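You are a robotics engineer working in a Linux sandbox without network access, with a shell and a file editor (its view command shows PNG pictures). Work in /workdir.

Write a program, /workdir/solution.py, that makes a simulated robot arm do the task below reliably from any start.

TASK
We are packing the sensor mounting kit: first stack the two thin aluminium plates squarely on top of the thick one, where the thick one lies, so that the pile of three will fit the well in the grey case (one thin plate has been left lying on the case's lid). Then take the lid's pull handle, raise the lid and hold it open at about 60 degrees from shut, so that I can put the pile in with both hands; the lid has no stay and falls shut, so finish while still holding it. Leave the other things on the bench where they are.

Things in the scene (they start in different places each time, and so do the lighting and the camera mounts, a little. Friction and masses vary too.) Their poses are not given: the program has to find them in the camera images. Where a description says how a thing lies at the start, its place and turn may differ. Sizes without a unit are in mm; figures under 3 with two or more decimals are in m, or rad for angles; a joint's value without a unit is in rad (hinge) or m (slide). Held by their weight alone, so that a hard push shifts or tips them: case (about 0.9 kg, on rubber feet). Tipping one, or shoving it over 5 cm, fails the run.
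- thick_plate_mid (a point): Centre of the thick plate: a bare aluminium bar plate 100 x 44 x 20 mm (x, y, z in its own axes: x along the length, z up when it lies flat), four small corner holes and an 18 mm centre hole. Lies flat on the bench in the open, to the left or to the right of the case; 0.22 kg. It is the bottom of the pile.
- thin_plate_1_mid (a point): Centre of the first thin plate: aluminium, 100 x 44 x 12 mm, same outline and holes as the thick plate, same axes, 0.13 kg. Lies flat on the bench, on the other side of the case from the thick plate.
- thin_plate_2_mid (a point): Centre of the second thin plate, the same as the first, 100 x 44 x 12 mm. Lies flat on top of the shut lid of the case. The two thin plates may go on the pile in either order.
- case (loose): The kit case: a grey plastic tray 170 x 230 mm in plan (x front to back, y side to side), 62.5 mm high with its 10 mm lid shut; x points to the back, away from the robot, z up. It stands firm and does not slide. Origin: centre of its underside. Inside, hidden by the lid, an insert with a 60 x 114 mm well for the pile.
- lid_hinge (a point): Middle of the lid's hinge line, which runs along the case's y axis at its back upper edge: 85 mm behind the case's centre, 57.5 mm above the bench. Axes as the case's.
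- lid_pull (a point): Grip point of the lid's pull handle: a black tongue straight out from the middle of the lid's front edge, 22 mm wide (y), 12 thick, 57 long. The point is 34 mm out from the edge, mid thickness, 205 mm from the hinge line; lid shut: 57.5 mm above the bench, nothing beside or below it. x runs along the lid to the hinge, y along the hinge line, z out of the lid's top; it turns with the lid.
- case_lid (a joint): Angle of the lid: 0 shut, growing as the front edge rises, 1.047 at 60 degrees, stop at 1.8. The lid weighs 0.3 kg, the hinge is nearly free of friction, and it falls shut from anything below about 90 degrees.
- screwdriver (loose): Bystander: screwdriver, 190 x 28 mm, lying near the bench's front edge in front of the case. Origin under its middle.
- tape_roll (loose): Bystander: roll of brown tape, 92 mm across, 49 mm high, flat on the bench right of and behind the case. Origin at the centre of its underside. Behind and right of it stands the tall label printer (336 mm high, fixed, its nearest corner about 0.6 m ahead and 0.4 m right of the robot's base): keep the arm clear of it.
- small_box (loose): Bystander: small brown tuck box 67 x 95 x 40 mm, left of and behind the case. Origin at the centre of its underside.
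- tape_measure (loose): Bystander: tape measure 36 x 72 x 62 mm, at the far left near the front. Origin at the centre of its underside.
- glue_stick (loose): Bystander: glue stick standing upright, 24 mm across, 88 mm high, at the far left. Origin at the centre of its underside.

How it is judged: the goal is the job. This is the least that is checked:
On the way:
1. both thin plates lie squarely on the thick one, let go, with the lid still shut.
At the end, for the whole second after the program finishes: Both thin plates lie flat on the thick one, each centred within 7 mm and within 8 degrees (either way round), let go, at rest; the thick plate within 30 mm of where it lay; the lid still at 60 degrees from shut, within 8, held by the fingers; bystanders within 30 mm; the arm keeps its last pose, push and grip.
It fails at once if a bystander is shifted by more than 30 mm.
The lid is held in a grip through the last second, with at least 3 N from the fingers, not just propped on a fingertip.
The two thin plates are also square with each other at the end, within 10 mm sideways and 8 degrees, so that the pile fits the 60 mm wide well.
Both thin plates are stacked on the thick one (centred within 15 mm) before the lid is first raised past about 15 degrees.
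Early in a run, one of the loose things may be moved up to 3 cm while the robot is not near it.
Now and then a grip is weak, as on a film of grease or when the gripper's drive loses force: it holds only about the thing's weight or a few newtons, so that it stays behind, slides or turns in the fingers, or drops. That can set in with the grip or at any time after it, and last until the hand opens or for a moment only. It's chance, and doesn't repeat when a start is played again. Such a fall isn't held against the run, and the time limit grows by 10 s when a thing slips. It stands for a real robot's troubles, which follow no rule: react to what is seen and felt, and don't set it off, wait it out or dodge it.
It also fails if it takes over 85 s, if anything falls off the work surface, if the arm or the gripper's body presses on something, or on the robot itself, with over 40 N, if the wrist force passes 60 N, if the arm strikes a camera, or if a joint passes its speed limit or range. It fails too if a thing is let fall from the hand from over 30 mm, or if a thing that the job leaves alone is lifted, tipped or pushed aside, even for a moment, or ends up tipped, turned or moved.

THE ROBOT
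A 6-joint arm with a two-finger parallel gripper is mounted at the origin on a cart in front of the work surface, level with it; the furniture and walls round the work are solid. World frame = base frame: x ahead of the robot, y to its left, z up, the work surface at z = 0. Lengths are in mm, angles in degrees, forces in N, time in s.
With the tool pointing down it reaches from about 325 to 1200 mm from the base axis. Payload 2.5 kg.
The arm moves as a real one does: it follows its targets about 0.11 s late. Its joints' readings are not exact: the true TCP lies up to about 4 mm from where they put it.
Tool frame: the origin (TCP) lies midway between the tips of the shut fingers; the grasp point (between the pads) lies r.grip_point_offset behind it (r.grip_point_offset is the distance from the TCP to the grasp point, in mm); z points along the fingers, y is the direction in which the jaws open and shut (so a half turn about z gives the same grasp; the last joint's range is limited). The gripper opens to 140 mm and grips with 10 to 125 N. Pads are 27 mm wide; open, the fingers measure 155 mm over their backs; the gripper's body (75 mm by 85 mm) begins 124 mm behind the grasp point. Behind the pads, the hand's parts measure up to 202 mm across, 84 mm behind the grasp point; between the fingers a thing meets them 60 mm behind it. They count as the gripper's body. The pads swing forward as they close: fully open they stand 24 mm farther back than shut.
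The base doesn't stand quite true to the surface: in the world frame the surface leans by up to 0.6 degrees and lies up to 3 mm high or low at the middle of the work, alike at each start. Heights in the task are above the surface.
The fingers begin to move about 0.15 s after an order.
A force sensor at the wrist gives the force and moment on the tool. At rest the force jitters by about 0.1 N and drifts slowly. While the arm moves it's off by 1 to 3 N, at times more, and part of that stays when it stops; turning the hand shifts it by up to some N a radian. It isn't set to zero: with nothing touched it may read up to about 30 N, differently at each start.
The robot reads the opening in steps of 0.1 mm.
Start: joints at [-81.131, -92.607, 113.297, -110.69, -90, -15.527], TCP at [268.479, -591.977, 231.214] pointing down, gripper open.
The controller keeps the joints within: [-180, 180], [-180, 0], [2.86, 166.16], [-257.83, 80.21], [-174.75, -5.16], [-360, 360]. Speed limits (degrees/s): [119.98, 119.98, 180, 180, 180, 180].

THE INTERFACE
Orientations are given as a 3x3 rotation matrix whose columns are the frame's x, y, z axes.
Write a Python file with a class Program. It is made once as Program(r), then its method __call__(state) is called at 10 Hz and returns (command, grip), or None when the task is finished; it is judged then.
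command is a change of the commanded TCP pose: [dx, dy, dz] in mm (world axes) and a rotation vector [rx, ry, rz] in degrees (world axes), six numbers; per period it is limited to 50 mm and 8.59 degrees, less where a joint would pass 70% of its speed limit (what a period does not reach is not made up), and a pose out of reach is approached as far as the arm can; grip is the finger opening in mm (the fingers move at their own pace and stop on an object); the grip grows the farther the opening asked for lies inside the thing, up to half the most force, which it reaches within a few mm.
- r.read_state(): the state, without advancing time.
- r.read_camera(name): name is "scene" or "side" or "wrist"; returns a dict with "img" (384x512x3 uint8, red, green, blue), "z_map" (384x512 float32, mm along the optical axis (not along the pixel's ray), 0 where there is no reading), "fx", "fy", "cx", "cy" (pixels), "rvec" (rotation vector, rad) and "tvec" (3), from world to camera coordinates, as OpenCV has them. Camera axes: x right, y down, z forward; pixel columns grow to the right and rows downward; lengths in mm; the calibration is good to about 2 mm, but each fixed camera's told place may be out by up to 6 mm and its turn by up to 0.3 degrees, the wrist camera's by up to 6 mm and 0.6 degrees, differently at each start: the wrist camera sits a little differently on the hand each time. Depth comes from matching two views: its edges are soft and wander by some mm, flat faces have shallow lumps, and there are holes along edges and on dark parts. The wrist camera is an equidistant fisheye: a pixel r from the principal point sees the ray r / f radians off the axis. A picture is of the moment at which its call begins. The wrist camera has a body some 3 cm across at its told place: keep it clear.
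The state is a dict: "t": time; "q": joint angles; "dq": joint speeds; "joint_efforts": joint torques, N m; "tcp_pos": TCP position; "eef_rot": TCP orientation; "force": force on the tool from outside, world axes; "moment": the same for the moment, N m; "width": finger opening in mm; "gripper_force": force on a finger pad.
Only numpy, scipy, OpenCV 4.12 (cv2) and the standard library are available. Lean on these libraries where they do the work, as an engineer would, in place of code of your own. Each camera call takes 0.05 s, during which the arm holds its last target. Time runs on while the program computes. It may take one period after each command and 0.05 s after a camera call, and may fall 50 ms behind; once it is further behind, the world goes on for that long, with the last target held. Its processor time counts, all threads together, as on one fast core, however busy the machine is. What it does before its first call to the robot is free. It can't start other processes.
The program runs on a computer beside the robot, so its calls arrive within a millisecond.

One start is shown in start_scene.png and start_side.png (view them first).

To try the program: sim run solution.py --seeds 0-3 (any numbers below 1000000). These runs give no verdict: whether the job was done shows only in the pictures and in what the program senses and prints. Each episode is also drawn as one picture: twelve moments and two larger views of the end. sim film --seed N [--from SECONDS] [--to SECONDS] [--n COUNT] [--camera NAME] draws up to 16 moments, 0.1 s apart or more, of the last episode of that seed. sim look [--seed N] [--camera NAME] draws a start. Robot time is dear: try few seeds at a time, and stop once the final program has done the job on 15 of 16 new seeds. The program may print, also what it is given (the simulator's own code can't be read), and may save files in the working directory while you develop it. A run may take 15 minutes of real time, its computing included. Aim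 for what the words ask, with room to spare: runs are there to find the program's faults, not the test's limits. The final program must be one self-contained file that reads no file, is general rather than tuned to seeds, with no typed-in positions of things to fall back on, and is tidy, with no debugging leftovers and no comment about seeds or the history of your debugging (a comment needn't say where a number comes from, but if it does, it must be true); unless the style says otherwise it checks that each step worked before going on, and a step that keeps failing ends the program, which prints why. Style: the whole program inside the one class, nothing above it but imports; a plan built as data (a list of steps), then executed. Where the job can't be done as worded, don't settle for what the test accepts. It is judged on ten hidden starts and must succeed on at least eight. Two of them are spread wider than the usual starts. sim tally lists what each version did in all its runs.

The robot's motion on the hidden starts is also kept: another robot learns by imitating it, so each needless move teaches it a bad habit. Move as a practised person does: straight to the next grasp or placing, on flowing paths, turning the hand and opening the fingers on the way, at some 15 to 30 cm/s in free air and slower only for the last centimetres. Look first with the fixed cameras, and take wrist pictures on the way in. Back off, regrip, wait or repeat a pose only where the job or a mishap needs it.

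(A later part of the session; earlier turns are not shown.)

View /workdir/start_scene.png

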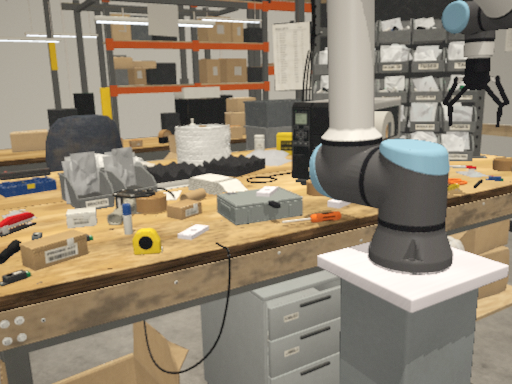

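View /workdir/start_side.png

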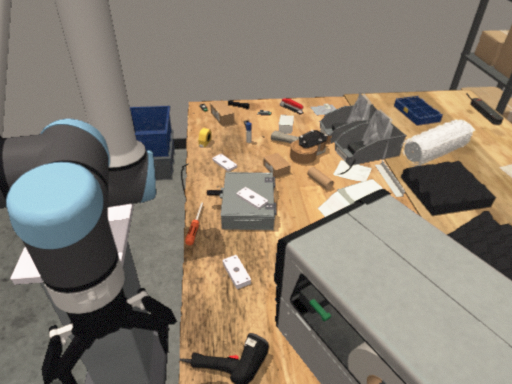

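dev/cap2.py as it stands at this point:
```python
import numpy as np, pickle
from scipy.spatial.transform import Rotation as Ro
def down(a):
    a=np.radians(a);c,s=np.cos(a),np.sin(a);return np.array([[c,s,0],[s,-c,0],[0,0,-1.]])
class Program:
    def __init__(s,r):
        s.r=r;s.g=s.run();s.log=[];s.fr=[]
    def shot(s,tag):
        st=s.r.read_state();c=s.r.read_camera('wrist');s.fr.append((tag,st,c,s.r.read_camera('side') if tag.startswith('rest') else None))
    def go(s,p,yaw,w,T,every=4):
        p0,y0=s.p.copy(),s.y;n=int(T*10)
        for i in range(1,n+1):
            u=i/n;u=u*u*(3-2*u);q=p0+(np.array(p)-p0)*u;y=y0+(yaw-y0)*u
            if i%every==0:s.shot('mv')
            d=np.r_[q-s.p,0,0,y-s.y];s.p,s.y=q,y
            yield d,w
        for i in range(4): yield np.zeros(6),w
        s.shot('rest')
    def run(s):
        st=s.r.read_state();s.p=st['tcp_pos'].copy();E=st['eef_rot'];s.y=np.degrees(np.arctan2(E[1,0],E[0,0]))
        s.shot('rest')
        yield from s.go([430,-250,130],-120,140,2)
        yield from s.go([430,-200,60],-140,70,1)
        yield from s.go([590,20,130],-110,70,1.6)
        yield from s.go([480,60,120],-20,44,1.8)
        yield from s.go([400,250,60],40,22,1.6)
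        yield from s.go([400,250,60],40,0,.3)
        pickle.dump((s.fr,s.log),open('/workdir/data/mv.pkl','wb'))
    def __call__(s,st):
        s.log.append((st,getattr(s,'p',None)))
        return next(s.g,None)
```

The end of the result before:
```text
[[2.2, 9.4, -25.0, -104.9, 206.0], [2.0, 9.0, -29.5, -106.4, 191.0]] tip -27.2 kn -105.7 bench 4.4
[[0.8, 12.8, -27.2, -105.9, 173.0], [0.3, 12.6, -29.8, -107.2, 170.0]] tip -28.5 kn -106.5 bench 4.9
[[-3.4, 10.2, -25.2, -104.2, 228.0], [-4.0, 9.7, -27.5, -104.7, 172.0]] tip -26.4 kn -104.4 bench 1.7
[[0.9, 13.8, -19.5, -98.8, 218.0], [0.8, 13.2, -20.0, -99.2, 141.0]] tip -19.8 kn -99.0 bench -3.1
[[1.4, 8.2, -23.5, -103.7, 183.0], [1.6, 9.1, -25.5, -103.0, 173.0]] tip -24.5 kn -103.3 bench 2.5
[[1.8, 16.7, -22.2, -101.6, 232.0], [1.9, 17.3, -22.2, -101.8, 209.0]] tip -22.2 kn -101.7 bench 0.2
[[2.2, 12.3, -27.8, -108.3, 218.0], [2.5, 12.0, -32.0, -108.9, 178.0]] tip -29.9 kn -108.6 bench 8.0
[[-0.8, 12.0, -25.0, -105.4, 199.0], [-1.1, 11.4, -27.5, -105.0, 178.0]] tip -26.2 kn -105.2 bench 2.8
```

```bash
cd /workdir; cat > solution.py <<'E'
import itertools
from types import SimpleNamespace

import cv2
import numpy as np
from scipy import ndimage
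from scipy.optimize import least_squares
from scipy.spatial.transform import Rotation


class Program:
    """Stacks the two thin plates on the thick one, then holds the case's lid open.

    Units are mm, degrees, N and s. A hand pose is [x, y, z, yaw, tilt x, tilt y]: the hand
    points down, is turned by an unwrapped yaw and is then leant by a horizontal rotation
    vector. A thing has `pos` (centre of its top face), `rot` (x along it, z out of that face)
    and `height` (of `pos` above the bench). Steps are generators that yield one command a period.
    """

    class Setback(Exception):
        """A step did not work; the message says why."""

    # The things.
    PLATE = np.array([100.0, 44.0])
    THIN, THICK = 12.0, 20.0
    CASE = np.array([170.0, 230.0])
    CASE_HEIGHT = 62.5
    HINGE = np.array([85.0, 0.0, -5.0])     # from the centre of the shut lid's top
    PULL_RADIUS, PULL_WIDTH = 205.0, 22.0
    LID_ANGLE = 60.0

    # The hand, in the tool frame.
    DOWN = np.diag([1.0, -1.0, -1.0])
    PAD_FACE_X = 11.0                       # the pads' narrow faces toward the camera
    KNUCKLE = np.array([-3.0, 84.0, -103.3])  # top of a knuckle, fully open
    LINK = 100.0                            # the links on which the pads swing
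    FINGER = np.array([27.0, 8.0])          # section of a fingertip

    # The way of working.
    PERIOD = 0.1
    SPEED, ACCEL = 280.0, 750.0
    MM_PER_DEGREE = 3.7                     # what a turn counts for in a path's length
    JAW_ROOM, SQUEEZE = 26.0, 12.0          # opening beyond, and asked for inside, a thing
    TIP_GAP, SET_GAP = 2.0, 1.2             # TCP over a plate's underside; plate over the pile
    PULL_LEAN = 15.0                        # the hand leans off the lid as it takes the pull
    FIRM_GRIP, BUMP = 15.0, 14.0
    SQUARE_MM, SQUARE_DEGREES = 4.0, 4.0
    TRIES = 5

    # The map of the bench.
    MAP_LOW, MAP_HIGH, CELL = np.array([300.0, -700.0]), np.array([1000.0, 700.0]), 5.0

    def __init__(self, r):
        cv2.setNumThreads(1)
        self.r = r
        self.state = None
        self.pose = None                    # commanded hand pose
        self.step_taken = np.zeros(6)       # its last change
        self.grip = 140.0
        self.rays = {}
        self.mount = None                   # told wrist camera pose in the tool frame
        self.mount_error = np.zeros(3)
        self.bench = np.zeros(3)            # z = bench . (x, y, 1), as last seen
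        self.heights = self.room = None     # maps: obstacle height, distance to tall things
        self.case = self.thick = None
        self.loose = []                     # thin plates not on the pile, the next one first
        self.layers = 0                     # thin plates seen to lie squarely on the pile
        self.unchecked = None               # plate let go over the pile and not yet looked at
        self.held = None                    # plate in the hand, in the tool frame
        self.arc = None                     # hand pose as a function of the lid's angle

        # Each entry: name, action, the condition under which it is still to be done, and
        # the entry to go back to if it fails.
        self.plan = [
            ("survey the bench", self.survey, lambda: True, 0),
            ("pick up the first thin plate", self.pick, lambda: self.stacked() < 1, 1),
            ("stack the first thin plate", self.place, lambda: self.held is not None, 1),
            ("pick up the second thin plate", self.pick, lambda: self.stacked() < 2, 1),
            ("stack the second thin plate", self.place, lambda: self.held is not None, 1),
            ("take the lid's pull", self.take_pull, lambda: True, 1),
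            ("raise the lid and hold it", self.raise_lid, lambda: True, 5),
        ]
        self.commands = self.execute()

    def __call__(self, state):
        self.state = state
        return next(self.commands, None)

    def execute(self):
        failures = [0] * len(self.plan)
        index = 0
        while index < len(self.plan):
            name, action, needed, fallback = self.plan[index]
            try:
                if needed():
                    yield from action()
                index += 1
            except self.Setback as why:
                failures[index] += 1
                print(f"{self.state['t']:.1f} s: could not {name}: {why}")
                yield from self.brake()
                if failures[index] >= self.TRIES:
                    print(f"Giving up: {self.TRIES} tries to {name} failed.")
                    return
                index = fallback
        print(f"{self.state['t']:.1f} s: the plates are stacked and the lid is held open.")

    # ------------------------------------------------------------------ steps

    def survey(self):
        """Calibrate the wrist camera; find the case, plates and obstacles with the fixed ones."""
        self.pose = self.pose_of(self.state["tcp_pos"], self.state["eef_rot"], 0.0)
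        yield from ()
        self.calibrate_wrist()
        views = [self.look("side"), self.look("scene")]
        self.map_obstacles(views)
        self.case = self.spot_case(views)
        on_lid, left, right = (self.spot_plate(views, side) for side in (0, 1, -1))
        self.thick, thin = sorted((left, right), key=lambda plate: -plate.height)
        self.thick.height, thin.height = self.THICK, self.THIN
        self.loose = sorted((thin, on_lid), key=lambda p: self.apart(p.pos, self.pose))

    def pick(self):
        """Take the next thin plate across its middle."""
        if self.held is not None:
            return
        if self.loose and self.loose[0].doubt > 100:
            yield from self.search(self.loose[0])
        if self.stacked() == 2:
            return
        plate = self.loose[0]
        plate.seen_from = np.inf
        yaw = self.choose_yaw(plate, then=self.thick)
        self.grip = plate.span + self.JAW_ROOM

        def goal():
            if plate is not self.loose[0]:
                raise self.Setback("that is the thick plate")
            return self.grasp_pose(plate, yaw)

        try:
            yield from self.travel(goal, plate, looks=(190, 110, 55), sure_within=130)
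        except self.Setback:
            if plate.seen_from == np.inf and plate.looked_for:
                plate.doubt = 250.0
            raise
        yield from self.close_on(plate.span)
        pos, rot = self.frame(self.pose)
        across = rot.T @ (plate.pos - pos)
        self.held = SimpleNamespace(pos=across * [1, 0, 1], rot=rot.T @ plate.rot, span=plate.span)
        self.held.rot = self.turn(90 * round(self.heading(self.DOWN @ self.held.rot) / 90))
        self.held.rot = self.DOWN @ self.held.rot

    def place(self):
        """Carry the plate to the pile, lay it squarely on the thick plate and let go."""
        plate, pile = self.loose[0], self.thick
        pile.seen_from = np.inf
        yaw = self.choose_yaw(pile, carrying=True)

        def goal():
            top = self.THICK + (self.layers + 1) * self.THIN + self.SET_GAP
            options = []
            for half_turn in (0, 180):
                rot = self.turn(self.heading(pile.rot) + half_turn) @ self.held.rot.T
                pos = self.over_bench(pile.pos, top) - rot @ self.held.pos
                options.append(self.pose_of(pos, rot, yaw))
            return min(options, key=lambda pose: abs(pose[3] - yaw))

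        def still_held():
            if self.held is not None and self.state["width"] > self.held.span - 4:
                plate.pos = self.over_bench(self.state["tcp_pos"], self.THIN)
                return
            self.held, plate.doubt = None, 250.0
            self.grip = self.PLATE[1] + self.JAW_ROOM
            raise self.Setback("the plate slipped out of the fingers")

        if pile.hidden:
            # The plate in the hand hides what is right below it: stand back to see the pile.
            aside = goal()
            aside[:3] += self.turn(aside[3]) @ [-75.0, 0.0, 50.0]
            aside[2] = max(aside[2], self.clear_height(aside))
            yield from self.travel(lambda: aside, each_period=still_held)
            self.observe()
        pile.hidden = True
        yield from self.travel(goal, pile, looks=(260, 200, 150, 110, 45), sure_within=260,
                               each_period=still_held)
        pile.hidden = False
        self.grip = self.held.span + self.JAW_ROOM
        yield from self.wait_for(lambda: self.state["width"] > self.held.span + 6, 1.0)
        self.held = None
        self.unchecked = self.loose.pop(0)

    def take_pull(self):
        """Pinch the pull's sides, with the wrist camera facing the lid."""
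        self.case.seen_from = np.inf
        if self.unchecked is None:
            self.grip = self.PULL_WIDTH + self.JAW_ROOM

        def narrow_jaws():
            if self.unchecked is None:
                self.grip = self.PULL_WIDTH + self.JAW_ROOM

        yield from self.travel(lambda: self.pull_pose(0.0), self.case, looks=(170, 100, 50),
                               sure_within=260, each_period=narrow_jaws)
        yield from self.close_on(self.PULL_WIDTH)

    def raise_lid(self):
        """Swing the lid up about its hinge and make sure that it stays in the grip."""
        give = np.zeros(3)
        try:
            yield from self.swing(0.0, self.LID_ANGLE, give)
            yield from self.wait_for(lambda: False, 0.2)
            before = self.lid_sag()
            yield from self.wait_for(lambda: False, 0.3)
            sag = self.lid_sag()
            if self.state["gripper_force"] < self.FIRM_GRIP:
                raise self.Setback("the grip on the pull is weak")
            if abs(sag) > 2.0 or abs(sag - before) > 0.3:
                raise self.Setback("the pull is sliding in the fingers")
        except self.Setback:
            if self.state["width"] > self.PULL_WIDTH - 4:
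                yield from self.brake()
                angle = np.linalg.norm(self.pull_pose(0.0)[4:] - self.pose[4:])
                rest = min(angle, max(self.lid_sag(), 0.0) + 1.5)
                yield from self.swing(angle, rest, give)
            self.grip = self.PULL_WIDTH + self.JAW_ROOM
            yield from self.wait_for(lambda: self.state["width"] > self.PULL_WIDTH + 10, 1.0)
            raise

    # ------------------------------------------------------------------ parts of steps

    def stacked(self):
        return self.layers + (self.unchecked is not None)

    def close_on(self, span):
        """Shut the fingers on something `span` wide; open them again unless it is held firmly."""
        self.grip = span - self.SQUEEZE
        yield from self.wait_for(lambda: self.state["gripper_force"] > 2 * self.FIRM_GRIP, 0.9)
        width, force = self.state["width"], self.state["gripper_force"]
        if abs(width - span) > 4 or force < self.FIRM_GRIP:
            self.grip = span + self.JAW_ROOM
            yield from self.wait_for(lambda: self.state["width"] > span + 12, 1.0)
            raise self.Setback(f"no firm grip ({force:.0f} N at {width:.0f} mm)")

    def search(self, plate):
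        """Look for a lost plate from where the hand is, then from above its last known place."""
        yield from self.wait_for(lambda: False, 0.3)
        plate.seen_from = np.inf
        centre = plate.pos.copy()
        for offset in (None, (-50, 0), (-120, 0), (40, 90), (40, -90)):
            if offset is not None:
                view = np.r_[centre + self.turn(self.pose[3]) @ (*offset, 0), self.pose[3], 0, 0]
                view[:2] *= max(1.0, 380.0 / np.hypot(*view[:2]))
                view[2] = 170.0
                if self.lookup(self.room, view) < 130:
                    continue
                yield from self.travel(lambda: view)
            self.observe()
            if plate.seen_from < np.inf:
                return
        raise self.Setback("the plate is nowhere to be seen")

    def grasp_pose(self, plate, yaw):
        """Hand pose for taking a plate, as near to `yaw` as the plate allows."""
        rot = plate.rot @ self.DOWN
        pos = plate.pos + plate.rot @ [0.0, 0.0, self.TIP_GAP - self.THIN]
        if plate.level:
            pos = self.over_bench(pos, plate.height - self.THIN + self.TIP_GAP)
        return min((self.pose_of(pos, rot @ self.turn(half), yaw) for half in (0, 180)),
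                   key=lambda pose: abs(pose[3] - yaw))

    def pull_pose(self, angle):
        """Hand pose that holds the pull with the lid open by `angle`."""
        hinge = self.over_bench(self.case.pos, self.CASE_HEIGHT) + self.case.rot @ self.HINGE
        lid = self.case.rot @ self.pitch(angle)
        rot = lid @ self.pitch(-self.PULL_LEAN) @ self.DOWN
        pos = hinge - self.PULL_RADIUS * lid[:, 0] + self.r.grip_point_offset * rot[:, 2]
        return self.pose_of(pos, rot, 0.0)

    def choose_yaw(self, thing, carrying=False, then=None):
        """Of the yaws that fit a plate, the one with least turning now and on the next leg."""
        def fitting(plate):
            yaws = self.heading(plate.rot) + 180.0 * np.arange(-2, 3)
            return yaws[np.abs(yaws) < 215]

        def cost(start, start_yaw, end, end_yaw, loaded):
            share = np.linspace(0.4, 1, 12)
            places = start[:2] + share[:, None] * (end[:2] - start[:2])
            yaws = start_yaw + self.ease(share / 0.85) * (end_yaw - start_yaw)
            cameras = [p + (self.turn(a) @ self.DOWN @ self.mount[0])[:2]
                       for p, a in zip(places, yaws)]
            total = abs(end_yaw - start_yaw) + 20 * max(0, 55 - self.lookup(self.room, cameras).min())
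            way = end[:2] - start[:2]
            if loaded and way @ self.turn(end_yaw)[:2, 0] < -0.2 * np.linalg.norm(way) - 30:
                total += 250                # a trailing camera cannot see the pile coming
            return total

        def total(yaw):
            now = cost(self.pose, self.pose[3], thing.pos, yaw, carrying)
            if then is None:
                return now + 0.4 * abs(yaw - self.heading(self.case.rot))
            return now + min(cost(thing.pos, yaw, then.pos, y, True) for y in fitting(then))

        return min(fitting(thing), key=total)

    # ------------------------------------------------------------------ motion

    def move(self, pose):
        """The command that brings the commanded pose to `pose`."""
        turn = Rotation.from_matrix(self.frame(pose)[1] @ self.frame(self.pose)[1].T)
        self.step_taken, self.pose = pose - self.pose, pose.copy()
        return np.r_[self.step_taken[:3], turn.as_rotvec(degrees=True)], self.grip

    def wait_for(self, condition, seconds):
        for _ in range(round(seconds / self.PERIOD)):
            yield self.move(self.pose)
            if condition():
                return

    def brake(self):
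        while self.length(self.step_taken) > 6:
            yield self.move(self.pose + 0.45 * self.step_taken)

    def travel(self, goal, target=None, looks=(), sure_within=np.inf, each_period=lambda: None):
        """Go to goal() in one arch, correcting it by wrist pictures taken on the way.

        Pictures are taken when the distances `looks` remain. The last centimetres are gone
        only if `target` has been seen from within `sure_within`.
        """
        path = self.route(self.pose, goal())
        along, limit = self.speed_profile(path)
        travelled = np.r_[0, np.cumsum(np.linalg.norm(np.diff(path[:, :3], axis=0), axis=1))]
        looks = [mark for mark in looks if mark < travelled[-1]] or list(looks[-1:])
        start_height, calm = self.pose[2], self.state["force"].copy()
        s, speed, shift, misses = 0.0, 0.0, np.zeros(6), 0
        while True:
            each_period()
            left = travelled[-1] - np.interp(s, along, travelled)
            unsure = target is not None and target.seen_from > sure_within
            if self.unchecked is not None and self.state["tcp_pos"][2] > start_height + 22:
                self.check_pile()
            elif (looks and left <= looks[0]) or (unsure and left < 45):
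                looks = [mark for mark in looks if mark < left]
                self.observe()
                if left < 45 and target.seen_from > sure_within:
                    misses += 1
                    if misses > 2:
                        target.looked_for = True
                        raise self.Setback("it is not in sight")

            push = self.state["force"] - calm
            calm += 0.15 * push
            if np.linalg.norm(push) > self.BUMP and s > 15:
                yield from self.recoil(push)
                raise self.Setback(f"bumped into something ({np.linalg.norm(push):.0f} N)")

            error = goal() - path[-1] - shift
            off = self.length(error)
            if s >= along[-1] and off < 0.3:
                return
            if s > 25 or left < 45:
                shift += error * min(0.6 if off > 1 else 1.0, 8.0 / max(off, 1e-6))
            speed = min(speed + self.ACCEL * self.PERIOD,
                        np.interp(s + 0.5 * speed * self.PERIOD, along, limit))
            if off > 4 or (target is not None and target.seen_from > sure_within):
                speed = min(speed, max(0.0, 4.0 * (left - 25)))
            s = min(s + speed * self.PERIOD, along[-1])
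            yield self.move(np.array([np.interp(s, along, axis) for axis in path.T]) + shift)

    def recoil(self, push):
        """Take the load off after an unexpected contact."""
        back = np.r_[self.state["tcp_pos"] + 4.0 * push / np.linalg.norm(push), self.pose[3:]]
        yield self.move(back)
        yield from self.wait_for(lambda: False, 0.2)

    def route(self, start, end):
        """Poses along a rounded arch from start to end that clears what stands between."""
        way = end[:2] - start[:2]
        distance = np.linalg.norm(way)
        share = np.linspace(0, 1, 41)
        line = start[:2] + share[:, None] * way
        sideways = np.array([-way[1], way[0]]) / max(distance, 1.0)
        wanted_room = min(150.0, *self.lookup(self.room, line[[0, -1]])) - 5
        for bow in (0.0, 25.0, -25.0, 50.0, -50.0, 80.0, -80.0, 0.0):
            track = line + bow * np.sin(np.pi * share)[:, None] * sideways
            if self.lookup(self.room, track).min() >= wanted_room:
                break
        needed = self.clear_height(track)
        cruise = max(needed.max() + 12, min(start[2], end[2]) + 55, end[2] + 45 * (end[2] < 120))
        if distance < 15:
            cruise, needed = max(start[2], end[2] + 5), needed * 0
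        cruise = max(cruise, min(start[2] + 45, 110.0)) if distance >= 15 else cruise

        def flank(z, floor):
            """(distance, height) samples from an end of the path up to cruising height."""
            if z >= cruise:
                return np.array([[0.0, z]])
            t = np.linspace(0, 1, 25)
            knee = min(max(z + 20, floor[0]), cruise)
            for reach in np.minimum((170, 120, 80, 50, 25), 0.5 * distance):
                curve = np.c_[reach * t ** 2, knee + (cruise - knee) * t * (2 - t)]
                if np.all(curve[:, 1] >= np.interp(curve[:, 0], share * distance, floor) - 5):
                    break
            return np.vstack([[0.0, z], curve])

        up, down = flank(start[2], needed), flank(end[2], needed[::-1])[::-1]
        profile = np.vstack([up, np.c_[distance - down[:, 0], down[:, 1]]])
        arc = np.r_[0, np.cumsum(np.linalg.norm(np.diff(profile, axis=0), axis=1) + 1e-6)]
        even = np.linspace(0, arc[-1], max(int(arc[-1] / 2), 40))
        progress, z = (np.interp(even, arc, column) for column in profile.T)
        progress = np.clip(progress / distance, 0, 1) if distance > 1e-3 else even / arc[-1]
        xy = np.column_stack([np.interp(progress, share, column) for column in track.T])
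        first = arc[1] if len(up) > 1 else 0.0
        last = arc[-2] if len(down) > 1 else arc[-1]
        turned = self.ease((even - first) / max(0.87 * (last - first), 1e-3)) \
            if last - first > 20 else self.ease(even / arc[-1])
        path = np.c_[xy, z, start[3:] + turned[:, None] * (end[3:] - start[3:])]
        rounded = ndimage.gaussian_filter1d(path, 3.0, axis=0, mode="nearest")
        return np.vstack([start, rounded, end])

    def speed_profile(self, path):
        """Length along a path, and the speed allowed there: less in bends and near the end."""
        steps = np.diff(path, axis=0)
        bearing = np.degrees(np.arctan2(path[:, 1], path[:, 0]))
        last_joint = np.abs(np.diff(1.2 * bearing - path[:, 3]))
        lengths = np.maximum(self.length(steps), 2.6 * last_joint) + 1e-6
        along = np.r_[0, np.cumsum(lengths)]
        bend = np.linalg.norm(np.diff(steps[:, :3] / lengths[:, None], axis=0), axis=1)
        limit = np.sqrt(1.5 * self.ACCEL * lengths[1:] / (bend + 1e-9))
        limit = np.clip(np.r_[self.SPEED, limit, self.SPEED], 40.0, self.SPEED)
        limit = np.minimum(limit, 25.0 + 3.5 * (along[-1] - along))
        for i in range(len(lengths) - 1, -1, -1):
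            limit[i] = min(limit[i], np.sqrt(limit[i + 1] ** 2 + 2 * self.ACCEL * lengths[i]))
        return along, limit

    def swing(self, start, end, give):
        """Turn the held lid between two angles, giving way to forces that the hinge bears."""
        periods = max(4, round(abs(end - start) / 2.8))
        calm, weak = self.state["force"].copy(), 0
        for i in range(1, periods + 1):
            angle = start + (end - start) * self.ease(i / periods)
            lid = self.case.rot @ self.pitch(angle)
            strain = lid[:, :2].T @ (self.state["force"] - calm)
            give += lid[:, :2] @ np.clip(0.1 * (strain - np.clip(strain, -4, 4)), -1.0, 1.0)
            yield self.move(self.pull_pose(angle) + np.r_[give, 0, 0, 0])
            weak = weak + 1 if self.state["gripper_force"] < self.FIRM_GRIP else 0
            if self.state["width"] < self.PULL_WIDTH - 4:
                if end > start:
                    raise self.Setback("the pull slipped out of the fingers")
                return
            if weak >= 4 and end > start:
                raise self.Setback("the grip on the pull is weak")

    # ------------------------------------------------------------------ pictures

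    def look(self, name):
        """Take a picture: world points, their heights above the bench, and their colours."""
        camera = self.r.read_camera(name)
        if name not in self.rays:
            v, u = np.indices(camera["z_map"].shape)
            x, y = (u - camera["cx"]) / camera["fx"], (v - camera["cy"]) / camera["fy"]
            off_axis = np.hypot(x, y) + 1e-9
            spread = np.tan(off_axis) / off_axis if name == "wrist" else 1.0
            self.rays[name] = np.dstack([x * spread, y * spread, np.ones_like(x)]).astype("f4")
        rot = cv2.Rodrigues(np.asarray(camera["rvec"], float))[0].T
        view = SimpleNamespace(origin=-rot @ camera["tvec"])
        if name == "wrist":
            if self.mount is None:
                pos, hand = self.state["tcp_pos"], self.state["eef_rot"]
                self.mount = hand.T @ (view.origin - pos), hand.T @ rot
            view.hand_rot = rot @ self.mount[1].T
            view.hand_pos = view.origin - view.hand_rot @ self.mount[0]
            view.origin -= view.hand_rot @ self.mount_error
        depth = cv2.medianBlur(camera["z_map"], 3)
        view.valid = depth > 0
        view.points = cv2.transform(self.rays[name] * depth[..., None], np.c_[rot, view.origin])
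        hsv = cv2.cvtColor(camera["img"], cv2.COLOR_RGB2HSV)
        view.saturation, view.brightness = hsv[..., 1], hsv[..., 2]

        points = view.points[::3, ::3]
        wood = (view.valid & (view.saturation > 70))[::3, ::3] & (np.abs(points[..., 2]) < 22)
        wood &= self.on_map(points) & (points[..., 0] < 800)
        if name == "wrist":
            wood &= self.apart(points, view.hand_pos) < 260
        if wood.sum() > 150:
            self.bench = self.fit_plane(points[wood], 1.8 if name == "wrist" else 4.0)
        view.height = cv2.transform(
            view.points, np.array([[-self.bench[0], -self.bench[1], 1.0, -self.bench[2]]]))
        return view

    def calibrate_wrist(self):
        """Find how far the wrist camera is from its told place, from the open fingers."""
        self.mount_error = np.zeros(3)
        view = self.look("wrist")
        points = (view.points[view.valid] - view.hand_pos) @ view.hand_rot
        points = points[points[:, 2] < -35]
        half, errors = self.state["width"] / 2, []
        for side in (1, -1):
            x, y, z = (points * [1, side, 1]).T
            pad = (z > -75) & (np.abs(y - half) < 15) & (np.abs(x) < 22)
            dy = np.median(y[pad & (np.abs(x) < 5)]) - half
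            dx = np.median(x[pad & (x > 3) & (np.abs(y - dy - half - 3.5) < 2)]) - self.PAD_FACE_X
            knuckle = np.all(np.abs(np.c_[x - dx, y - dy, z] - self.KNUCKLE) < (6, 2.5, 12), axis=1)
            errors.append([dx, side * dy, np.median(z[knuckle]) - self.KNUCKLE[2]])
        if not np.abs(np.subtract(*errors)).max() < 4:
            raise self.Setback("the fingers do not show clearly in the wrist camera")
        self.mount_error = np.mean(errors, axis=0)

    def map_obstacles(self, views):
        """Map what the hand has to clear, widened by the reach of a carried plate."""
        heights = np.zeros(self.cells(self.MAP_HIGH), "f4")
        for view in views:
            solid = cv2.erode(np.where(view.valid, view.height, 0), np.ones((3, 3), "u1"))
            keep = self.on_map(view.points) & (solid > 8) & (view.height < 450)
            keep &= (view.height - solid < 25) & (view.points[..., 0] > 330)
            keep &= (self.apart(view.points, self.pose) > 170) | (view.height < 120)
            np.maximum.at(heights, self.cells(view.points[keep]), view.height[keep])
        self.room = ndimage.distance_transform_edt(heights < 170) * self.CELL
        disc = cv2.getStructuringElement(cv2.MORPH_ELLIPSE, (31, 31))
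        self.heights = cv2.dilate(np.where(self.room > 40, heights, 0).astype("f4"), disc)

    def spot_case(self, views):
        """The case's rough pose: the lid-sized rectangle that best covers what is lid-high."""
        evidence = np.zeros(self.cells(self.MAP_HIGH), "f4")
        for view in views:
            usable = view.valid & self.on_map(view.points)
            evidence[self.cells(view.points[usable & (view.height < 25)])] = -1
        for view in views:
            lid = view.valid & self.on_map(view.points) & (view.saturation < 60)
            lid &= np.abs(view.height - self.CASE_HEIGHT - 4) < 12
            evidence[self.cells(view.points[lid])] = 1
        grid = np.moveaxis(np.mgrid[-30:31, -30:31], 0, -1) * self.CELL
        matches = []
        for yaw in range(-60, 61, 4):
            beyond = (np.abs(grid @ self.turn(yaw)[:2, :2]) - self.CASE / 2).max(axis=-1)
            shape = (beyond < 0) - 1.0 * ((beyond > 3) & (beyond < 18) )
            score = cv2.filter2D(evidence, -1, shape, borderType=cv2.BORDER_CONSTANT)
            matches.append((score.max(), yaw, np.unravel_index(score.argmax(), score.shape)))
        score, yaw, cell = max(matches)
        if score < 0.25 * self.CASE.prod() / self.CELL ** 2:
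            raise self.Setback("the case is not in sight")
        return self.thing(self.MAP_LOW + (np.array(cell) + 0.5) * self.CELL, yaw, self.CASE_HEIGHT)

    def spot_plate(self, views, side):
        """Rough pose of the plate on the lid (side 0), or left (1) or right (-1) of the case."""
        for view in views:
            local = (view.points[..., :2] - self.case.pos[:2]) @ self.case.rot[:2, :2]
            beyond = (np.abs(local) - self.CASE / 2).max(axis=-1)
            metal = view.valid & (view.saturation < 55)
            if side == 0:
                base = self.CASE_HEIGHT
                metal &= (beyond < 25) & (np.abs(view.height - base - 6) < 16)
                if not metal.any():
                    continue
                metal &= view.brightness > 1.22 * np.median(view.brightness[metal])
            else:
                base = 0.0
                metal &= (beyond > 5) & (beyond < 380) & (view.brightness > 120)
                metal &= (side * (view.points[..., 1] - self.case.pos[1]) > 0) & (view.height > 3)
                metal &= (view.height < 32) & self.on_map(view.points) & (local[..., 0] < 170)
            count, labels, stats, _ = cv2.connectedComponentsWithStats(metal.astype("u1"))
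            found = []
            for label in np.flatnonzero(stats[1:, cv2.CC_STAT_AREA] > 45) + 1:
                blob = labels == label
                heights = view.height[blob]
                top = np.percentile(heights, 65)
                sight = view.points[blob] - view.origin
                drop = -sight[:, 2]
                flat = view.origin[:2] + sight[:, :2] * (1 + (heights - top) / drop)[:, None]
                if view is not views[0]:    # too low a view for that: trust the depth instead
                    flat = view.points[blob][:, :2]
                centre, size, angle = cv2.minAreaRect(flat.astype("f4"))
                misfit = np.abs(np.sort(size)[::-1] - self.PLATE).sum()
                yaw = angle + 90 * (size[1] > size[0])
                found.append((misfit, self.thing(centre, yaw, top if side else base + self.THIN)))
            misfit, plate = min(found, key=lambda item: item[0], default=(np.inf, None))
            if misfit < 40:
                return plate
        # Hidden from both fixed cameras: the wrist camera has to search on that side of the case.
        plate = self.thing(self.case.pos[:2] * [1 - 0.2 * abs(side), 1] + [0, side * self.CASE[1]],
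                           0.0, (self.THIN + self.THICK) / 2)
        plate.doubt = 250.0
        return plate

    def observe(self):
        """Take a wrist picture and bring the case, the pile and the plates up to date."""
        view = self.look("wrist")
        plates, case = self.find_faces(view)
        if case is not None:
            self.update(self.case, case, view)
        if self.held is not None:
            for plate in plates:
                pos = view.hand_rot.T @ (plate.pos - view.hand_pos)
                if np.hypot(pos[0], pos[1]) < 45 and -30 < pos[2] < 15:
                    self.update_held(pos, view.hand_rot.T @ plate.rot)
                    plates.remove(plate)
                    break
        if self.layers == 0 and self.held is None:
            self.tell_thick_from_thin(plates)
        pile_height = self.THICK + self.layers * self.THIN
        for plate in plates:
            if (plate.level and abs(plate.height - pile_height) < 3.5
                    and self.apart(plate.pos, self.thick.pos) < self.thick.doubt):
                if self.layers:             # the thick plate lies under it as it did before
                    plate.pos = plate.pos + self.thick.offset
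                    plate.rot = self.turn(self.thick.twist) @ plate.rot
                self.update(self.thick, plate, view)
                plates.remove(plate)
                break
        waiting = self.loose[1:] if self.held is not None else self.loose
        for known in sorted(waiting, key=lambda plate: plate.doubt):
            near = [p for p in plates if self.apart(p.pos, known.pos) < known.doubt]
            if near:
                plate = min(near, key=lambda p: self.apart(p.pos, known.pos) - p.height)
                self.update(known, plate, view)
                plates.remove(plate)
        return plates

    def update(self, known, seen, view):
        """Take over a new sighting, unless a nearer one has said much the same."""
        distance = self.apart(seen.pos, view.hand_pos)
        if distance < known.seen_from + 30 or self.apart(seen.pos, known.pos) > 10:
            known.pos, known.rot, known.height = seen.pos, seen.rot, seen.height
            known.level, known.doubt, known.seen_from = seen.level, seen.doubt, distance

    def update_held(self, pos, rot):
        """Note how the plate has slid or turned between the pads, which fix all the rest."""
        lean = np.degrees(np.arctan2(-rot[0, 2], -rot[2, 2]))
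        square = self.turn(90 * round(self.heading(self.DOWN @ self.held.rot) / 90))
        self.held.rot = self.pitch(lean if abs(lean) > 2.5 else 0.0) @ self.DOWN @ square
        self.held.pos = pos * [1, 0, 1]

    def tell_thick_from_thin(self, plates):
        """Swap the two bench plates' parts if a close look shows that they were mixed up."""
        for i, known in enumerate(self.loose):
            for plate in plates:
                if not plate.level or known.height > 40 or known.confirmed:
                    continue
                as_thin = self.apart(plate.pos, known.pos) < known.doubt
                as_thick = self.apart(plate.pos, self.thick.pos) < self.thick.doubt
                is_thick = abs(plate.height - self.THICK) < 3
                is_thin = abs(plate.height - self.THIN) < 3
                if as_thin != as_thick and (is_thick or is_thin):
                    known.confirmed = self.thick.confirmed = True
                    if as_thin == is_thick:
                        self.loose[i], self.thick = self.thick, known
                    return

    def check_pile(self):
        """Look at the plate just let go: it counts only if it lies squarely on the pile."""
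        plate, self.unchecked = self.unchecked, None
        height = self.THICK + (self.layers + 1) * self.THIN
        tops = [p for p in self.find_faces(self.look("wrist"))[0]
                if self.apart(p.pos, self.thick.pos) < 60]
        top = max(tops, key=lambda p: p.height, default=None)
        if top is not None and top.level and abs(top.height - height) < 3.5:
            twist = (self.heading(self.thick.rot) - self.heading(top.rot) + 90) % 180 - 90
            offset = (self.thick.pos - top.pos) * [1, 1, 0]
            if np.linalg.norm(offset) < self.SQUARE_MM and abs(twist) < self.SQUARE_DEGREES:
                self.thick.offset, self.thick.twist = offset, twist
                self.layers += 1
                return
        plate.pos, plate.doubt = self.thick.pos.copy(), 150.0
        self.loose.insert(0, plate)
        raise self.Setback("the plate last laid is not square on the pile")

    def lid_sag(self):
        """By how many degrees the lid hangs lower than where the hand took it."""
        view = self.look("wrist")
        lid = view.hand_rot @ self.DOWN @ self.pitch(self.PULL_LEAN)
        pull = view.hand_pos - self.r.grip_point_offset * view.hand_rot[:, 2]
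        local = (view.points[::2, ::2][view.valid[::2, ::2]] - pull) @ lid
        on_lid = local[np.all(np.abs(local - (75, 0, -5)) < (25, 80, 35), axis=1)]
        if len(on_lid) < 200:
            return self.LID_ANGLE
        drop = (-self.HINGE[2] - on_lid[:, 2]) / (self.PULL_RADIUS - on_lid[:, 0])
        return np.degrees(np.median(drop))

    def find_faces(self, view):
        """The plates' top faces and the shut lid in a wrist picture, by their shape in depth."""
        smooth = cv2.GaussianBlur(view.points, (0, 0), 1.3)
        (ux, uy, uz), (vx, vy, vz) = (cv2.split(cv2.Sobel(smooth, -1, *d)) for d in ((1, 0), (0, 1)))
        slope = np.hypot(uy * vz - uz * vy, uz * vx - ux * vz) / (np.abs(ux * vy - uy * vx) + 1e-6)
        flat = view.valid & (slope < 0.85) & (view.height > 5) & (view.height < 200)
        flat = cv2.morphologyEx(flat.astype("u1"), cv2.MORPH_OPEN, np.ones((3, 3), "u1"))
        count, labels, stats, _ = cv2.connectedComponentsWithStats(flat, connectivity=4)
        plates, case = [], None
        for label in np.flatnonzero(stats[1:, cv2.CC_STAT_AREA] > 250) + 1:
            u, v, w, h, _ = stats[label]
            window = np.s_[max(v - 10, 0):v + h + 10, max(u - 10, 0):u + w + 10]
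            patch = labels[window] == label
            if np.median(view.saturation[window][patch]) > 70:
                continue
            points = view.points[window][patch]
            points = points[::1 + len(points) // 1500]
            short, long = sorted(cv2.minAreaRect(points[:, :2].copy())[1])
            height = np.median(view.height[window][patch])
            if long > 120 and short > 55 and abs(height - self.CASE_HEIGHT) < 4:
                face = self.fit_face(view, window, patch, points, self.CASE)
                if face is not None and self.apart(face.pos, self.case.pos) < 70:
                    face.rot = self.turn((self.heading(face.rot) + 90) % 180 - 90)
                    case = face
            elif long < 108 and short < 52 and np.median(view.brightness[window][patch]) > 70:
                face = self.fit_face(view, window, patch, points, self.PLATE)
                if face is not None:
                    plates.append(face)
        return plates, case

    def fit_face(self, view, window, patch, points, size):
        """Fit a rectangle of known size to a flat patch's free edges; None if they don't fix it."""
        plane = self.fit_plane(points, 2.0)
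        normal = np.r_[-plane[:2], 1.0] / np.hypot(1.0, np.hypot(*plane[:2]))
        middle = points.mean(axis=0).astype(float)
        middle[2] = plane @ np.r_[middle[:2], 1.0]
        if np.median(np.abs((points - middle) @ normal)) > 1.2:
            return None
        axes = self.lean_to(normal)
        above = np.where(view.valid[window], (view.points[window] - middle) @ normal, np.nan)
        square = np.ones((9, 9), "u1")
        face = (np.abs(above) < 3.5) & (cv2.dilate(patch.astype("u1"), square) > 0)
        covered = cv2.dilate((above > 7).astype("u1"), square) > 0
        free = (cv2.dilate((above < -6).astype("u1"), square) > 0) & ~covered
        free[:2] = free[-2:] = free[:, :2] = free[:, -2:] = False
        contours = cv2.findContours(face.astype("u1"), cv2.RETR_EXTERNAL, cv2.CHAIN_APPROX_NONE)[0]
        if not contours:
            return None
        u, v = max(contours, key=len)[:, 0].T
        edge = view.points[window][v, u][free[v, u]]
        if len(edge) < 40:
            return None
        sight = edge - view.origin
        edge = view.origin + sight * ((middle - view.origin) @ normal / (sight @ normal))[:, None]
        edge = (edge - middle) @ axes[:, :2]

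        # Each edge point votes, for every turn of the rectangle, on where its centre lies.
        half, votes = size / 2, []
        for angle in range(0, 180, 2):
            turn = self.turn(angle)[:2, :2]
            local = edge @ turn
            bins = np.clip((local - np.sign(local) * half) / 2 + 100, 0, 199).astype(int)
            tallies = [np.convolve(np.bincount(b, minlength=200), (0.6, 1, 0.6), "same")
                       for b in bins.T]
            centre = turn @ [2.0 * (tally.argmax() - 99.5) for tally in tallies]
            votes.append((sum(tally.max() for tally in tallies), angle, *centre))
        score, angle, *centre = max(votes)
        if votes[(angle // 2 + 45) % 90][0] > 0.93 * score:
            return None

        def beyond(fit):
            return np.abs((edge - fit[:2]) @ self.turn(fit[2])[:2, :2]) - half

        fit = least_squares(lambda fit: beyond(fit).max(axis=1) + 0.5, np.r_[centre, angle],
                            loss="cauchy", f_scale=1.0, max_nfev=12).x
        gaps = beyond(fit)
        fitting = np.abs(gaps.max(axis=1)) < 2.5
        ends, sides = (np.sum(fitting & (gaps.argmax(axis=1) == k)) for k in (0, 1))
        if fitting.mean() < 0.6 or ends < 0.3 * size[1] or sides < 0.3 * size[0]:
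            return None
        pos = middle + axes[:, :2] @ fit[:2]
        rot = axes @ self.turn(fit[2])
        found = self.thing(pos, self.heading(rot), pos[2] - self.bench @ np.r_[pos[:2], 1.0])
        if normal[2] < np.cos(np.radians(3.0)):
            found.rot, found.level = rot, False
        return found

    # ------------------------------------------------------------------ geometry

    def thing(self, place, yaw, height):
        return SimpleNamespace(
            pos=self.over_bench(place, height), rot=self.turn(yaw), height=height, level=True,
            doubt=60.0, seen_from=np.inf, looked_for=False, confirmed=False, hidden=False,
            span=self.PLATE[1])

    def over_bench(self, place, height):
        return np.r_[place[:2], self.bench @ np.r_[place[:2], 1.0] + height]

    def clear_height(self, places):
        """TCP height at which a carried plate clears everything around these places."""
        return np.maximum(self.lookup(self.heights, places) + 22, 40.0)

    def on_map(self, points):
        x, y = points[..., 0], points[..., 1]
        return ((x > self.MAP_LOW[0]) & (x < self.MAP_HIGH[0] - 1)
                & (y > self.MAP_LOW[1]) & (y < self.MAP_HIGH[1] - 1))

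    def cells(self, places):
        return tuple(((np.asarray(places)[..., :2] - self.MAP_LOW) // self.CELL).astype(int).T)

    def lookup(self, grid, places):
        return grid[self.cells(np.clip(np.asarray(places)[..., :2], self.MAP_LOW, self.MAP_HIGH - 1))]

    def frame(self, pose):
        lean = Rotation.from_rotvec([pose[4], pose[5], 0.0], degrees=True).as_matrix()
        return pose[:3], lean @ self.turn(pose[3]) @ self.DOWN

    def pose_of(self, pos, rot, near_yaw):
        lean = self.lean_to(-rot[:, 2])
        yaw = near_yaw + (self.heading(lean.T @ rot) - near_yaw + 180) % 360 - 180
        return np.r_[pos, yaw, Rotation.from_matrix(lean).as_rotvec(degrees=True)[:2]]

    def length(self, change):
        """Size of a change of pose: its shift or its turn, whichever counts for more."""
        return np.maximum(np.linalg.norm(change[..., :3], axis=-1),
                          self.MM_PER_DEGREE * np.linalg.norm(change[..., 3:], axis=-1))

    @staticmethod
    def fit_plane(points, tolerance):
        """Coefficients of z = a x + b y + c through the bulk of the points."""
        design, z = np.c_[points[:, :2], np.ones(len(points))], points[:, 2].astype(float)
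        misfit = np.abs(z - np.median(z))
        for factor in (4, 2, 1, 1):
            keep = misfit <= max(factor * tolerance, np.median(misfit))
            plane = np.linalg.lstsq(design[keep], z[keep], rcond=None)[0]
            misfit = np.abs(design @ plane - z)
        return plane

    @staticmethod
    def lean_to(normal):
        return Rotation.align_vectors([normal], [[0.0, 0.0, 1.0]])[0].as_matrix()

    @staticmethod
    def turn(degrees):
        c, s = np.cos(np.radians(degrees)), np.sin(np.radians(degrees))
        return np.array([[c, -s, 0.0], [s, c, 0.0], [0.0, 0.0, 1.0]])

    @staticmethod
    def pitch(degrees):
        return Rotation.from_euler("y", degrees, degrees=True).as_matrix()

    @staticmethod
    def heading(rot):
        return np.degrees(np.arctan2(rot[1, 0], rot[0, 0]))

    @staticmethod
    def apart(a, b):
        return np.hypot(a[..., 0] - b[0], a[..., 1] - b[1])

    @staticmethod
    def ease(share):
        share = np.clip(share, 0.0, 1.0)
        return share * share * (3 - 2 * share)
E
cat > dev/off.py <<'E'
import sys,pickle,time,numpy as np
sys.path.insert(0,'/workdir')
from solution import Program
np.set_printoptions(suppress=True,precision=1,linewidth=200)
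class R:
    grip_point_offset=18.8
    def read_camera(s,n): return s.d[n]
def d(p,t): return f"{t.pos} y{(p.heading(t.rot)+90)%180-90:.1f} h{t.height:.1f}"+("" if t.level else " TILT")+(" LOST" if t.doubt>100 else "")
def start(i):
    r=R();r.d=pickle.load(open(f'/workdir/data/cap{i}.pkl','rb'));p=Program(r);p.state=r.d['st']
    t=time.process_time();list(p.survey());print(i,'cpu %.2f'%(time.process_time()-t),p.mount_error,'case',d(p,p.case));return r,p
if __name__=='__main__':
  for i in range(7,-1,-1):
    r,p=start(i)
    vs=[p.look('side'),p.look('scene')]
    for v in(vs,vs[1:]): print('    ',[d(p,p.spot_plate(v if v is vs else [vs[0].__class__(**{**vs[0].__dict__,'valid':vs[0].valid&False}),vs[1]],s)) for s in(0,1,-1)])
  fr,log=pickle.load(open('/workdir/data/mv.pkl','rb'))
  for tag,st,c,_ in fr:
    r.d={'wrist':c};t=time.process_time();v=p.look('wrist');pl,ca=p.find_faces(v)
    print('%.0fms'%((time.process_time()-t)*1e3),st['tcp_pos'].round(),[d(p,x) for x in pl],ca and d(p,ca))
E
OMP_NUM_THREADS=1 OPENBLAS_NUM_THREADS=1 python3 dev/off.py
```

```text
7 cpu 0.26 [ 0.7 -0.9 -1.9] case [577.5  62.5  62.3] y-24.0 h62.5
     ['[577.3 113.3  74.7] y-28.2 h74.5', '[475.2 367.   12.1] y17.0 h9.6', '[ 490.2 -296.7   17. ] y-48.5 h19.8']
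     ['[577.5  62.5  15.8] y0.0 h16.0 LOST', '[384. 115.   9.] y84.2 h8.3', '[ 462.  -167.5   14.3] y0.0 h16.0 LOST']
6 cpu 0.24 [ 1.2  2.4 -5.3] case [597.5 -27.5  70.6] y-4.0 h62.5
     ['[611.6  17.1  82.9] y-28.7 h74.5', '[539.  266.5  27.3] y-53.4 h17.3', '[ 556.8 -220.9   18.1] y36.6 h11.4']
     ['[597.5 -27.5  24.1] y0.0 h16.0 LOST', '[478.  202.5  25.6] y0.0 h16.0 LOST', '[ 478.  -257.5   22.4] y0.0 h16.0 LOST']
5 cpu 0.25 [6.1 1.9 1.6] case [557.5  67.5  66.5] y-20.0 h62.5
     ['[567.9  51.8  78.4] y-81.8 h74.5', '[395.4 232.9  26.3] y-36.9 h20.7', '[ 493.7 -266.4   14.2] y15.7 h11.8']
     ['[557.5  67.5  20. ] y0.0 h16.0 LOST', '[747.5 471.2  36.1] y-42.4 h30.7', '[ 446.  -162.5   19.2] y0.0 h16.0 LOST']
4 cpu 0.25 [-2.3  1.5 -0. ] case [607.5  57.5  61.6] y-8.0 h62.5
     ['[593.7  81.3  73.8] y-16.3 h74.5', '[397.4 229.8  16.2] y-3.8 h16.2', '[ 492.8 -321.     5.3] y-3.4 h11.1']
     ['[607.5  57.5  15.1] y0.0 h16.0 LOST', '[486.  287.5  17.1] y0.0 h16.0 LOST', '[427.3  16.1   7.6] y53.8 h10.0']
3 cpu 0.25 [2.6 0.8 4.3] case [602.5 -17.5  67.5] y8.0 h62.5
     ['[614.6 -69.2  79.1] y52.3 h74.5', '[426.2 258.9  18.2] y40.7 h10.7', '[ 471.2 -297.8   24.1] y-1.2 h19.9']
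     ['[628.4 -71.6  79. ] y38.4 h74.5', '[430.1 267.6  18.9] y50.9 h11.4', '[ 482.  -247.5   20.4] y0.0 h16.0 LOST']
2 cpu 0.25 [-1.1 -3.7 -1.1] case [597.5 -12.5  61.9] y-20.0 h62.5
     ['[564.8  39.2  74.4] y64.6 h74.5', '[536.8 336.2  13.9] y-27.8 h11.6', '[ 500.3 -273.6   16.6] y-31.4 h19.4']
     ['[597.5 -12.5  15.4] y0.0 h16.0 LOST', '[538.3 344.5  14.9] y-27.2 h12.5', '[ 478.  -242.5   13.5] y0.0 h16.0 LOST']
1 cpu 0.25 [ 1.8  0.6 -3.2] case [622.5 -57.5  70. ] y12.0 h62.5
     ['[612.3  17.7  82.2] y8.3 h74.5', '[414.3 341.9  26.8] y-5.3 h18.0', '[ 456.1 -317.9   17.7] y69.6 h10.9']
     ['[622.5 -57.5  23.5] y0.0 h16.0 LOST', '[451.4  59.6  16.6] y62.1 h8.6', '[ 498.  -287.5   22.9] y0.0 h16.0 LOST']
0 cpu 0.24 [-1.8  2.2 -2.2] case [602.5  57.5  61.4] y-16.0 h62.5
     ['[600.7  73.5  73.6] y62.8 h74.5', '[396.6 252.3  18.9] y47.8 h16.9', '[ 436.1 -174.7    6.9] y35.1 h10.1']
     ['[602.5  57.5  14.9] y0.0 h16.0 LOST', '[482.  287.5  18.1] y0.0 h16.0 LOST', '[ 482.  -172.5   12.7] y0.0 h16.0 LOST']
15ms [ 268. -592.  231.] [] None
13ms [ 273. -582.  228.] [] None
13ms [ 304. -518.  209.] [] None
26ms [ 349. -422.  181.] [] None
25ms [ 395. -325.  152.] ['[ 439.3 -173.3   15.3] y37.7 h11.9'] None
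26ms [ 425. -261.  133.] ['[ 440.5 -173.3   15. ] y37.5 h11.9'] None
25ms [ 430. -250.  130.] ['[ 440.4 -173.2   14.9] y37.5 h11.9'] None
27ms [ 430. -245.  122.] ['[ 443.1 -190.4   14.8] y38.2 h12.0'] None
26ms [ 430. -218.   85.] ['[ 443.4 -190.3   14.7] y37.5 h12.0'] None
27ms [ 430. -200.   60.] ['[ 443.2 -191.4   14.9] y38.0 h12.0'] None
28ms [ 437. -190.   63.] ['[ 443.2 -191.1   14.8] y37.7 h12.0'] None
34ms [ 481. -131.   82.] ['[ 443.6 -190.7   14.5] y37.9 h12.0'] None
43ms [539. -51. 108.] ['[ 437.9 -194.6   13.8] y37.7 h12.0'] None
39ms [582.   9. 127.] [] [604.8  58.6  67.1] y-16.1 h63.1
45ms [590.  20. 130.] ['[604.9  70.7  79. ] y63.5 h74.9'] [605.1  58.9  67.1] y-16.3 h63.1
54ms [586.  21. 130.] ['[604.8  71.   79.1] y63.4 h74.9'] [605.3  59.   67.1] y-16.5 h63.1
56ms [561.  30. 127.] [] [602.7  59.8  67.1] y-15.8 h63.0
66ms [526.  43. 124.] ['[ 441.1 -188.5   12.1] y37.8 h11.9', '[602.4  71.3  79.2] y63.4 h74.9'] [601.3  59.9  67.2] y-16.1 h63.1
53ms [494.  55. 121.] ['[601.6  70.7  79. ] y63.1 h75.0', '[ 440.2 -188.8   12. ] y37.0 h11.9'] [601.   59.6  66.8] y-16.3 h63.0
55ms [480.  60. 120.] ['[601.4  70.7  78.7] y63.5 h75.0', '[ 440.  -188.5   11.9] y37.7 h11.8'] None
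45ms [476.  69. 117.] ['[601.   70.5  78.6] y63.0 h75.0', '[ 439.8 -189.1   11.8] y38.0 h11.8'] None
44ms [455. 120. 101.] ['[600.7  70.5  77.6] y63.7 h74.9', '[396.1 254.3  27.4] y48.0 h20.0'] None
39ms [426. 189.  79.] ['[395.7 253.8  26.5] y47.3 h20.0'] None
44ms [404. 241.  63.] ['[396.3 254.3  26. ] y45.6 h20.0'] None
43ms [400. 250.  60.] [] None
35ms [400. 250.  60.] ['[396.2 254.   26.1] y47.1 h20.0'] None
```

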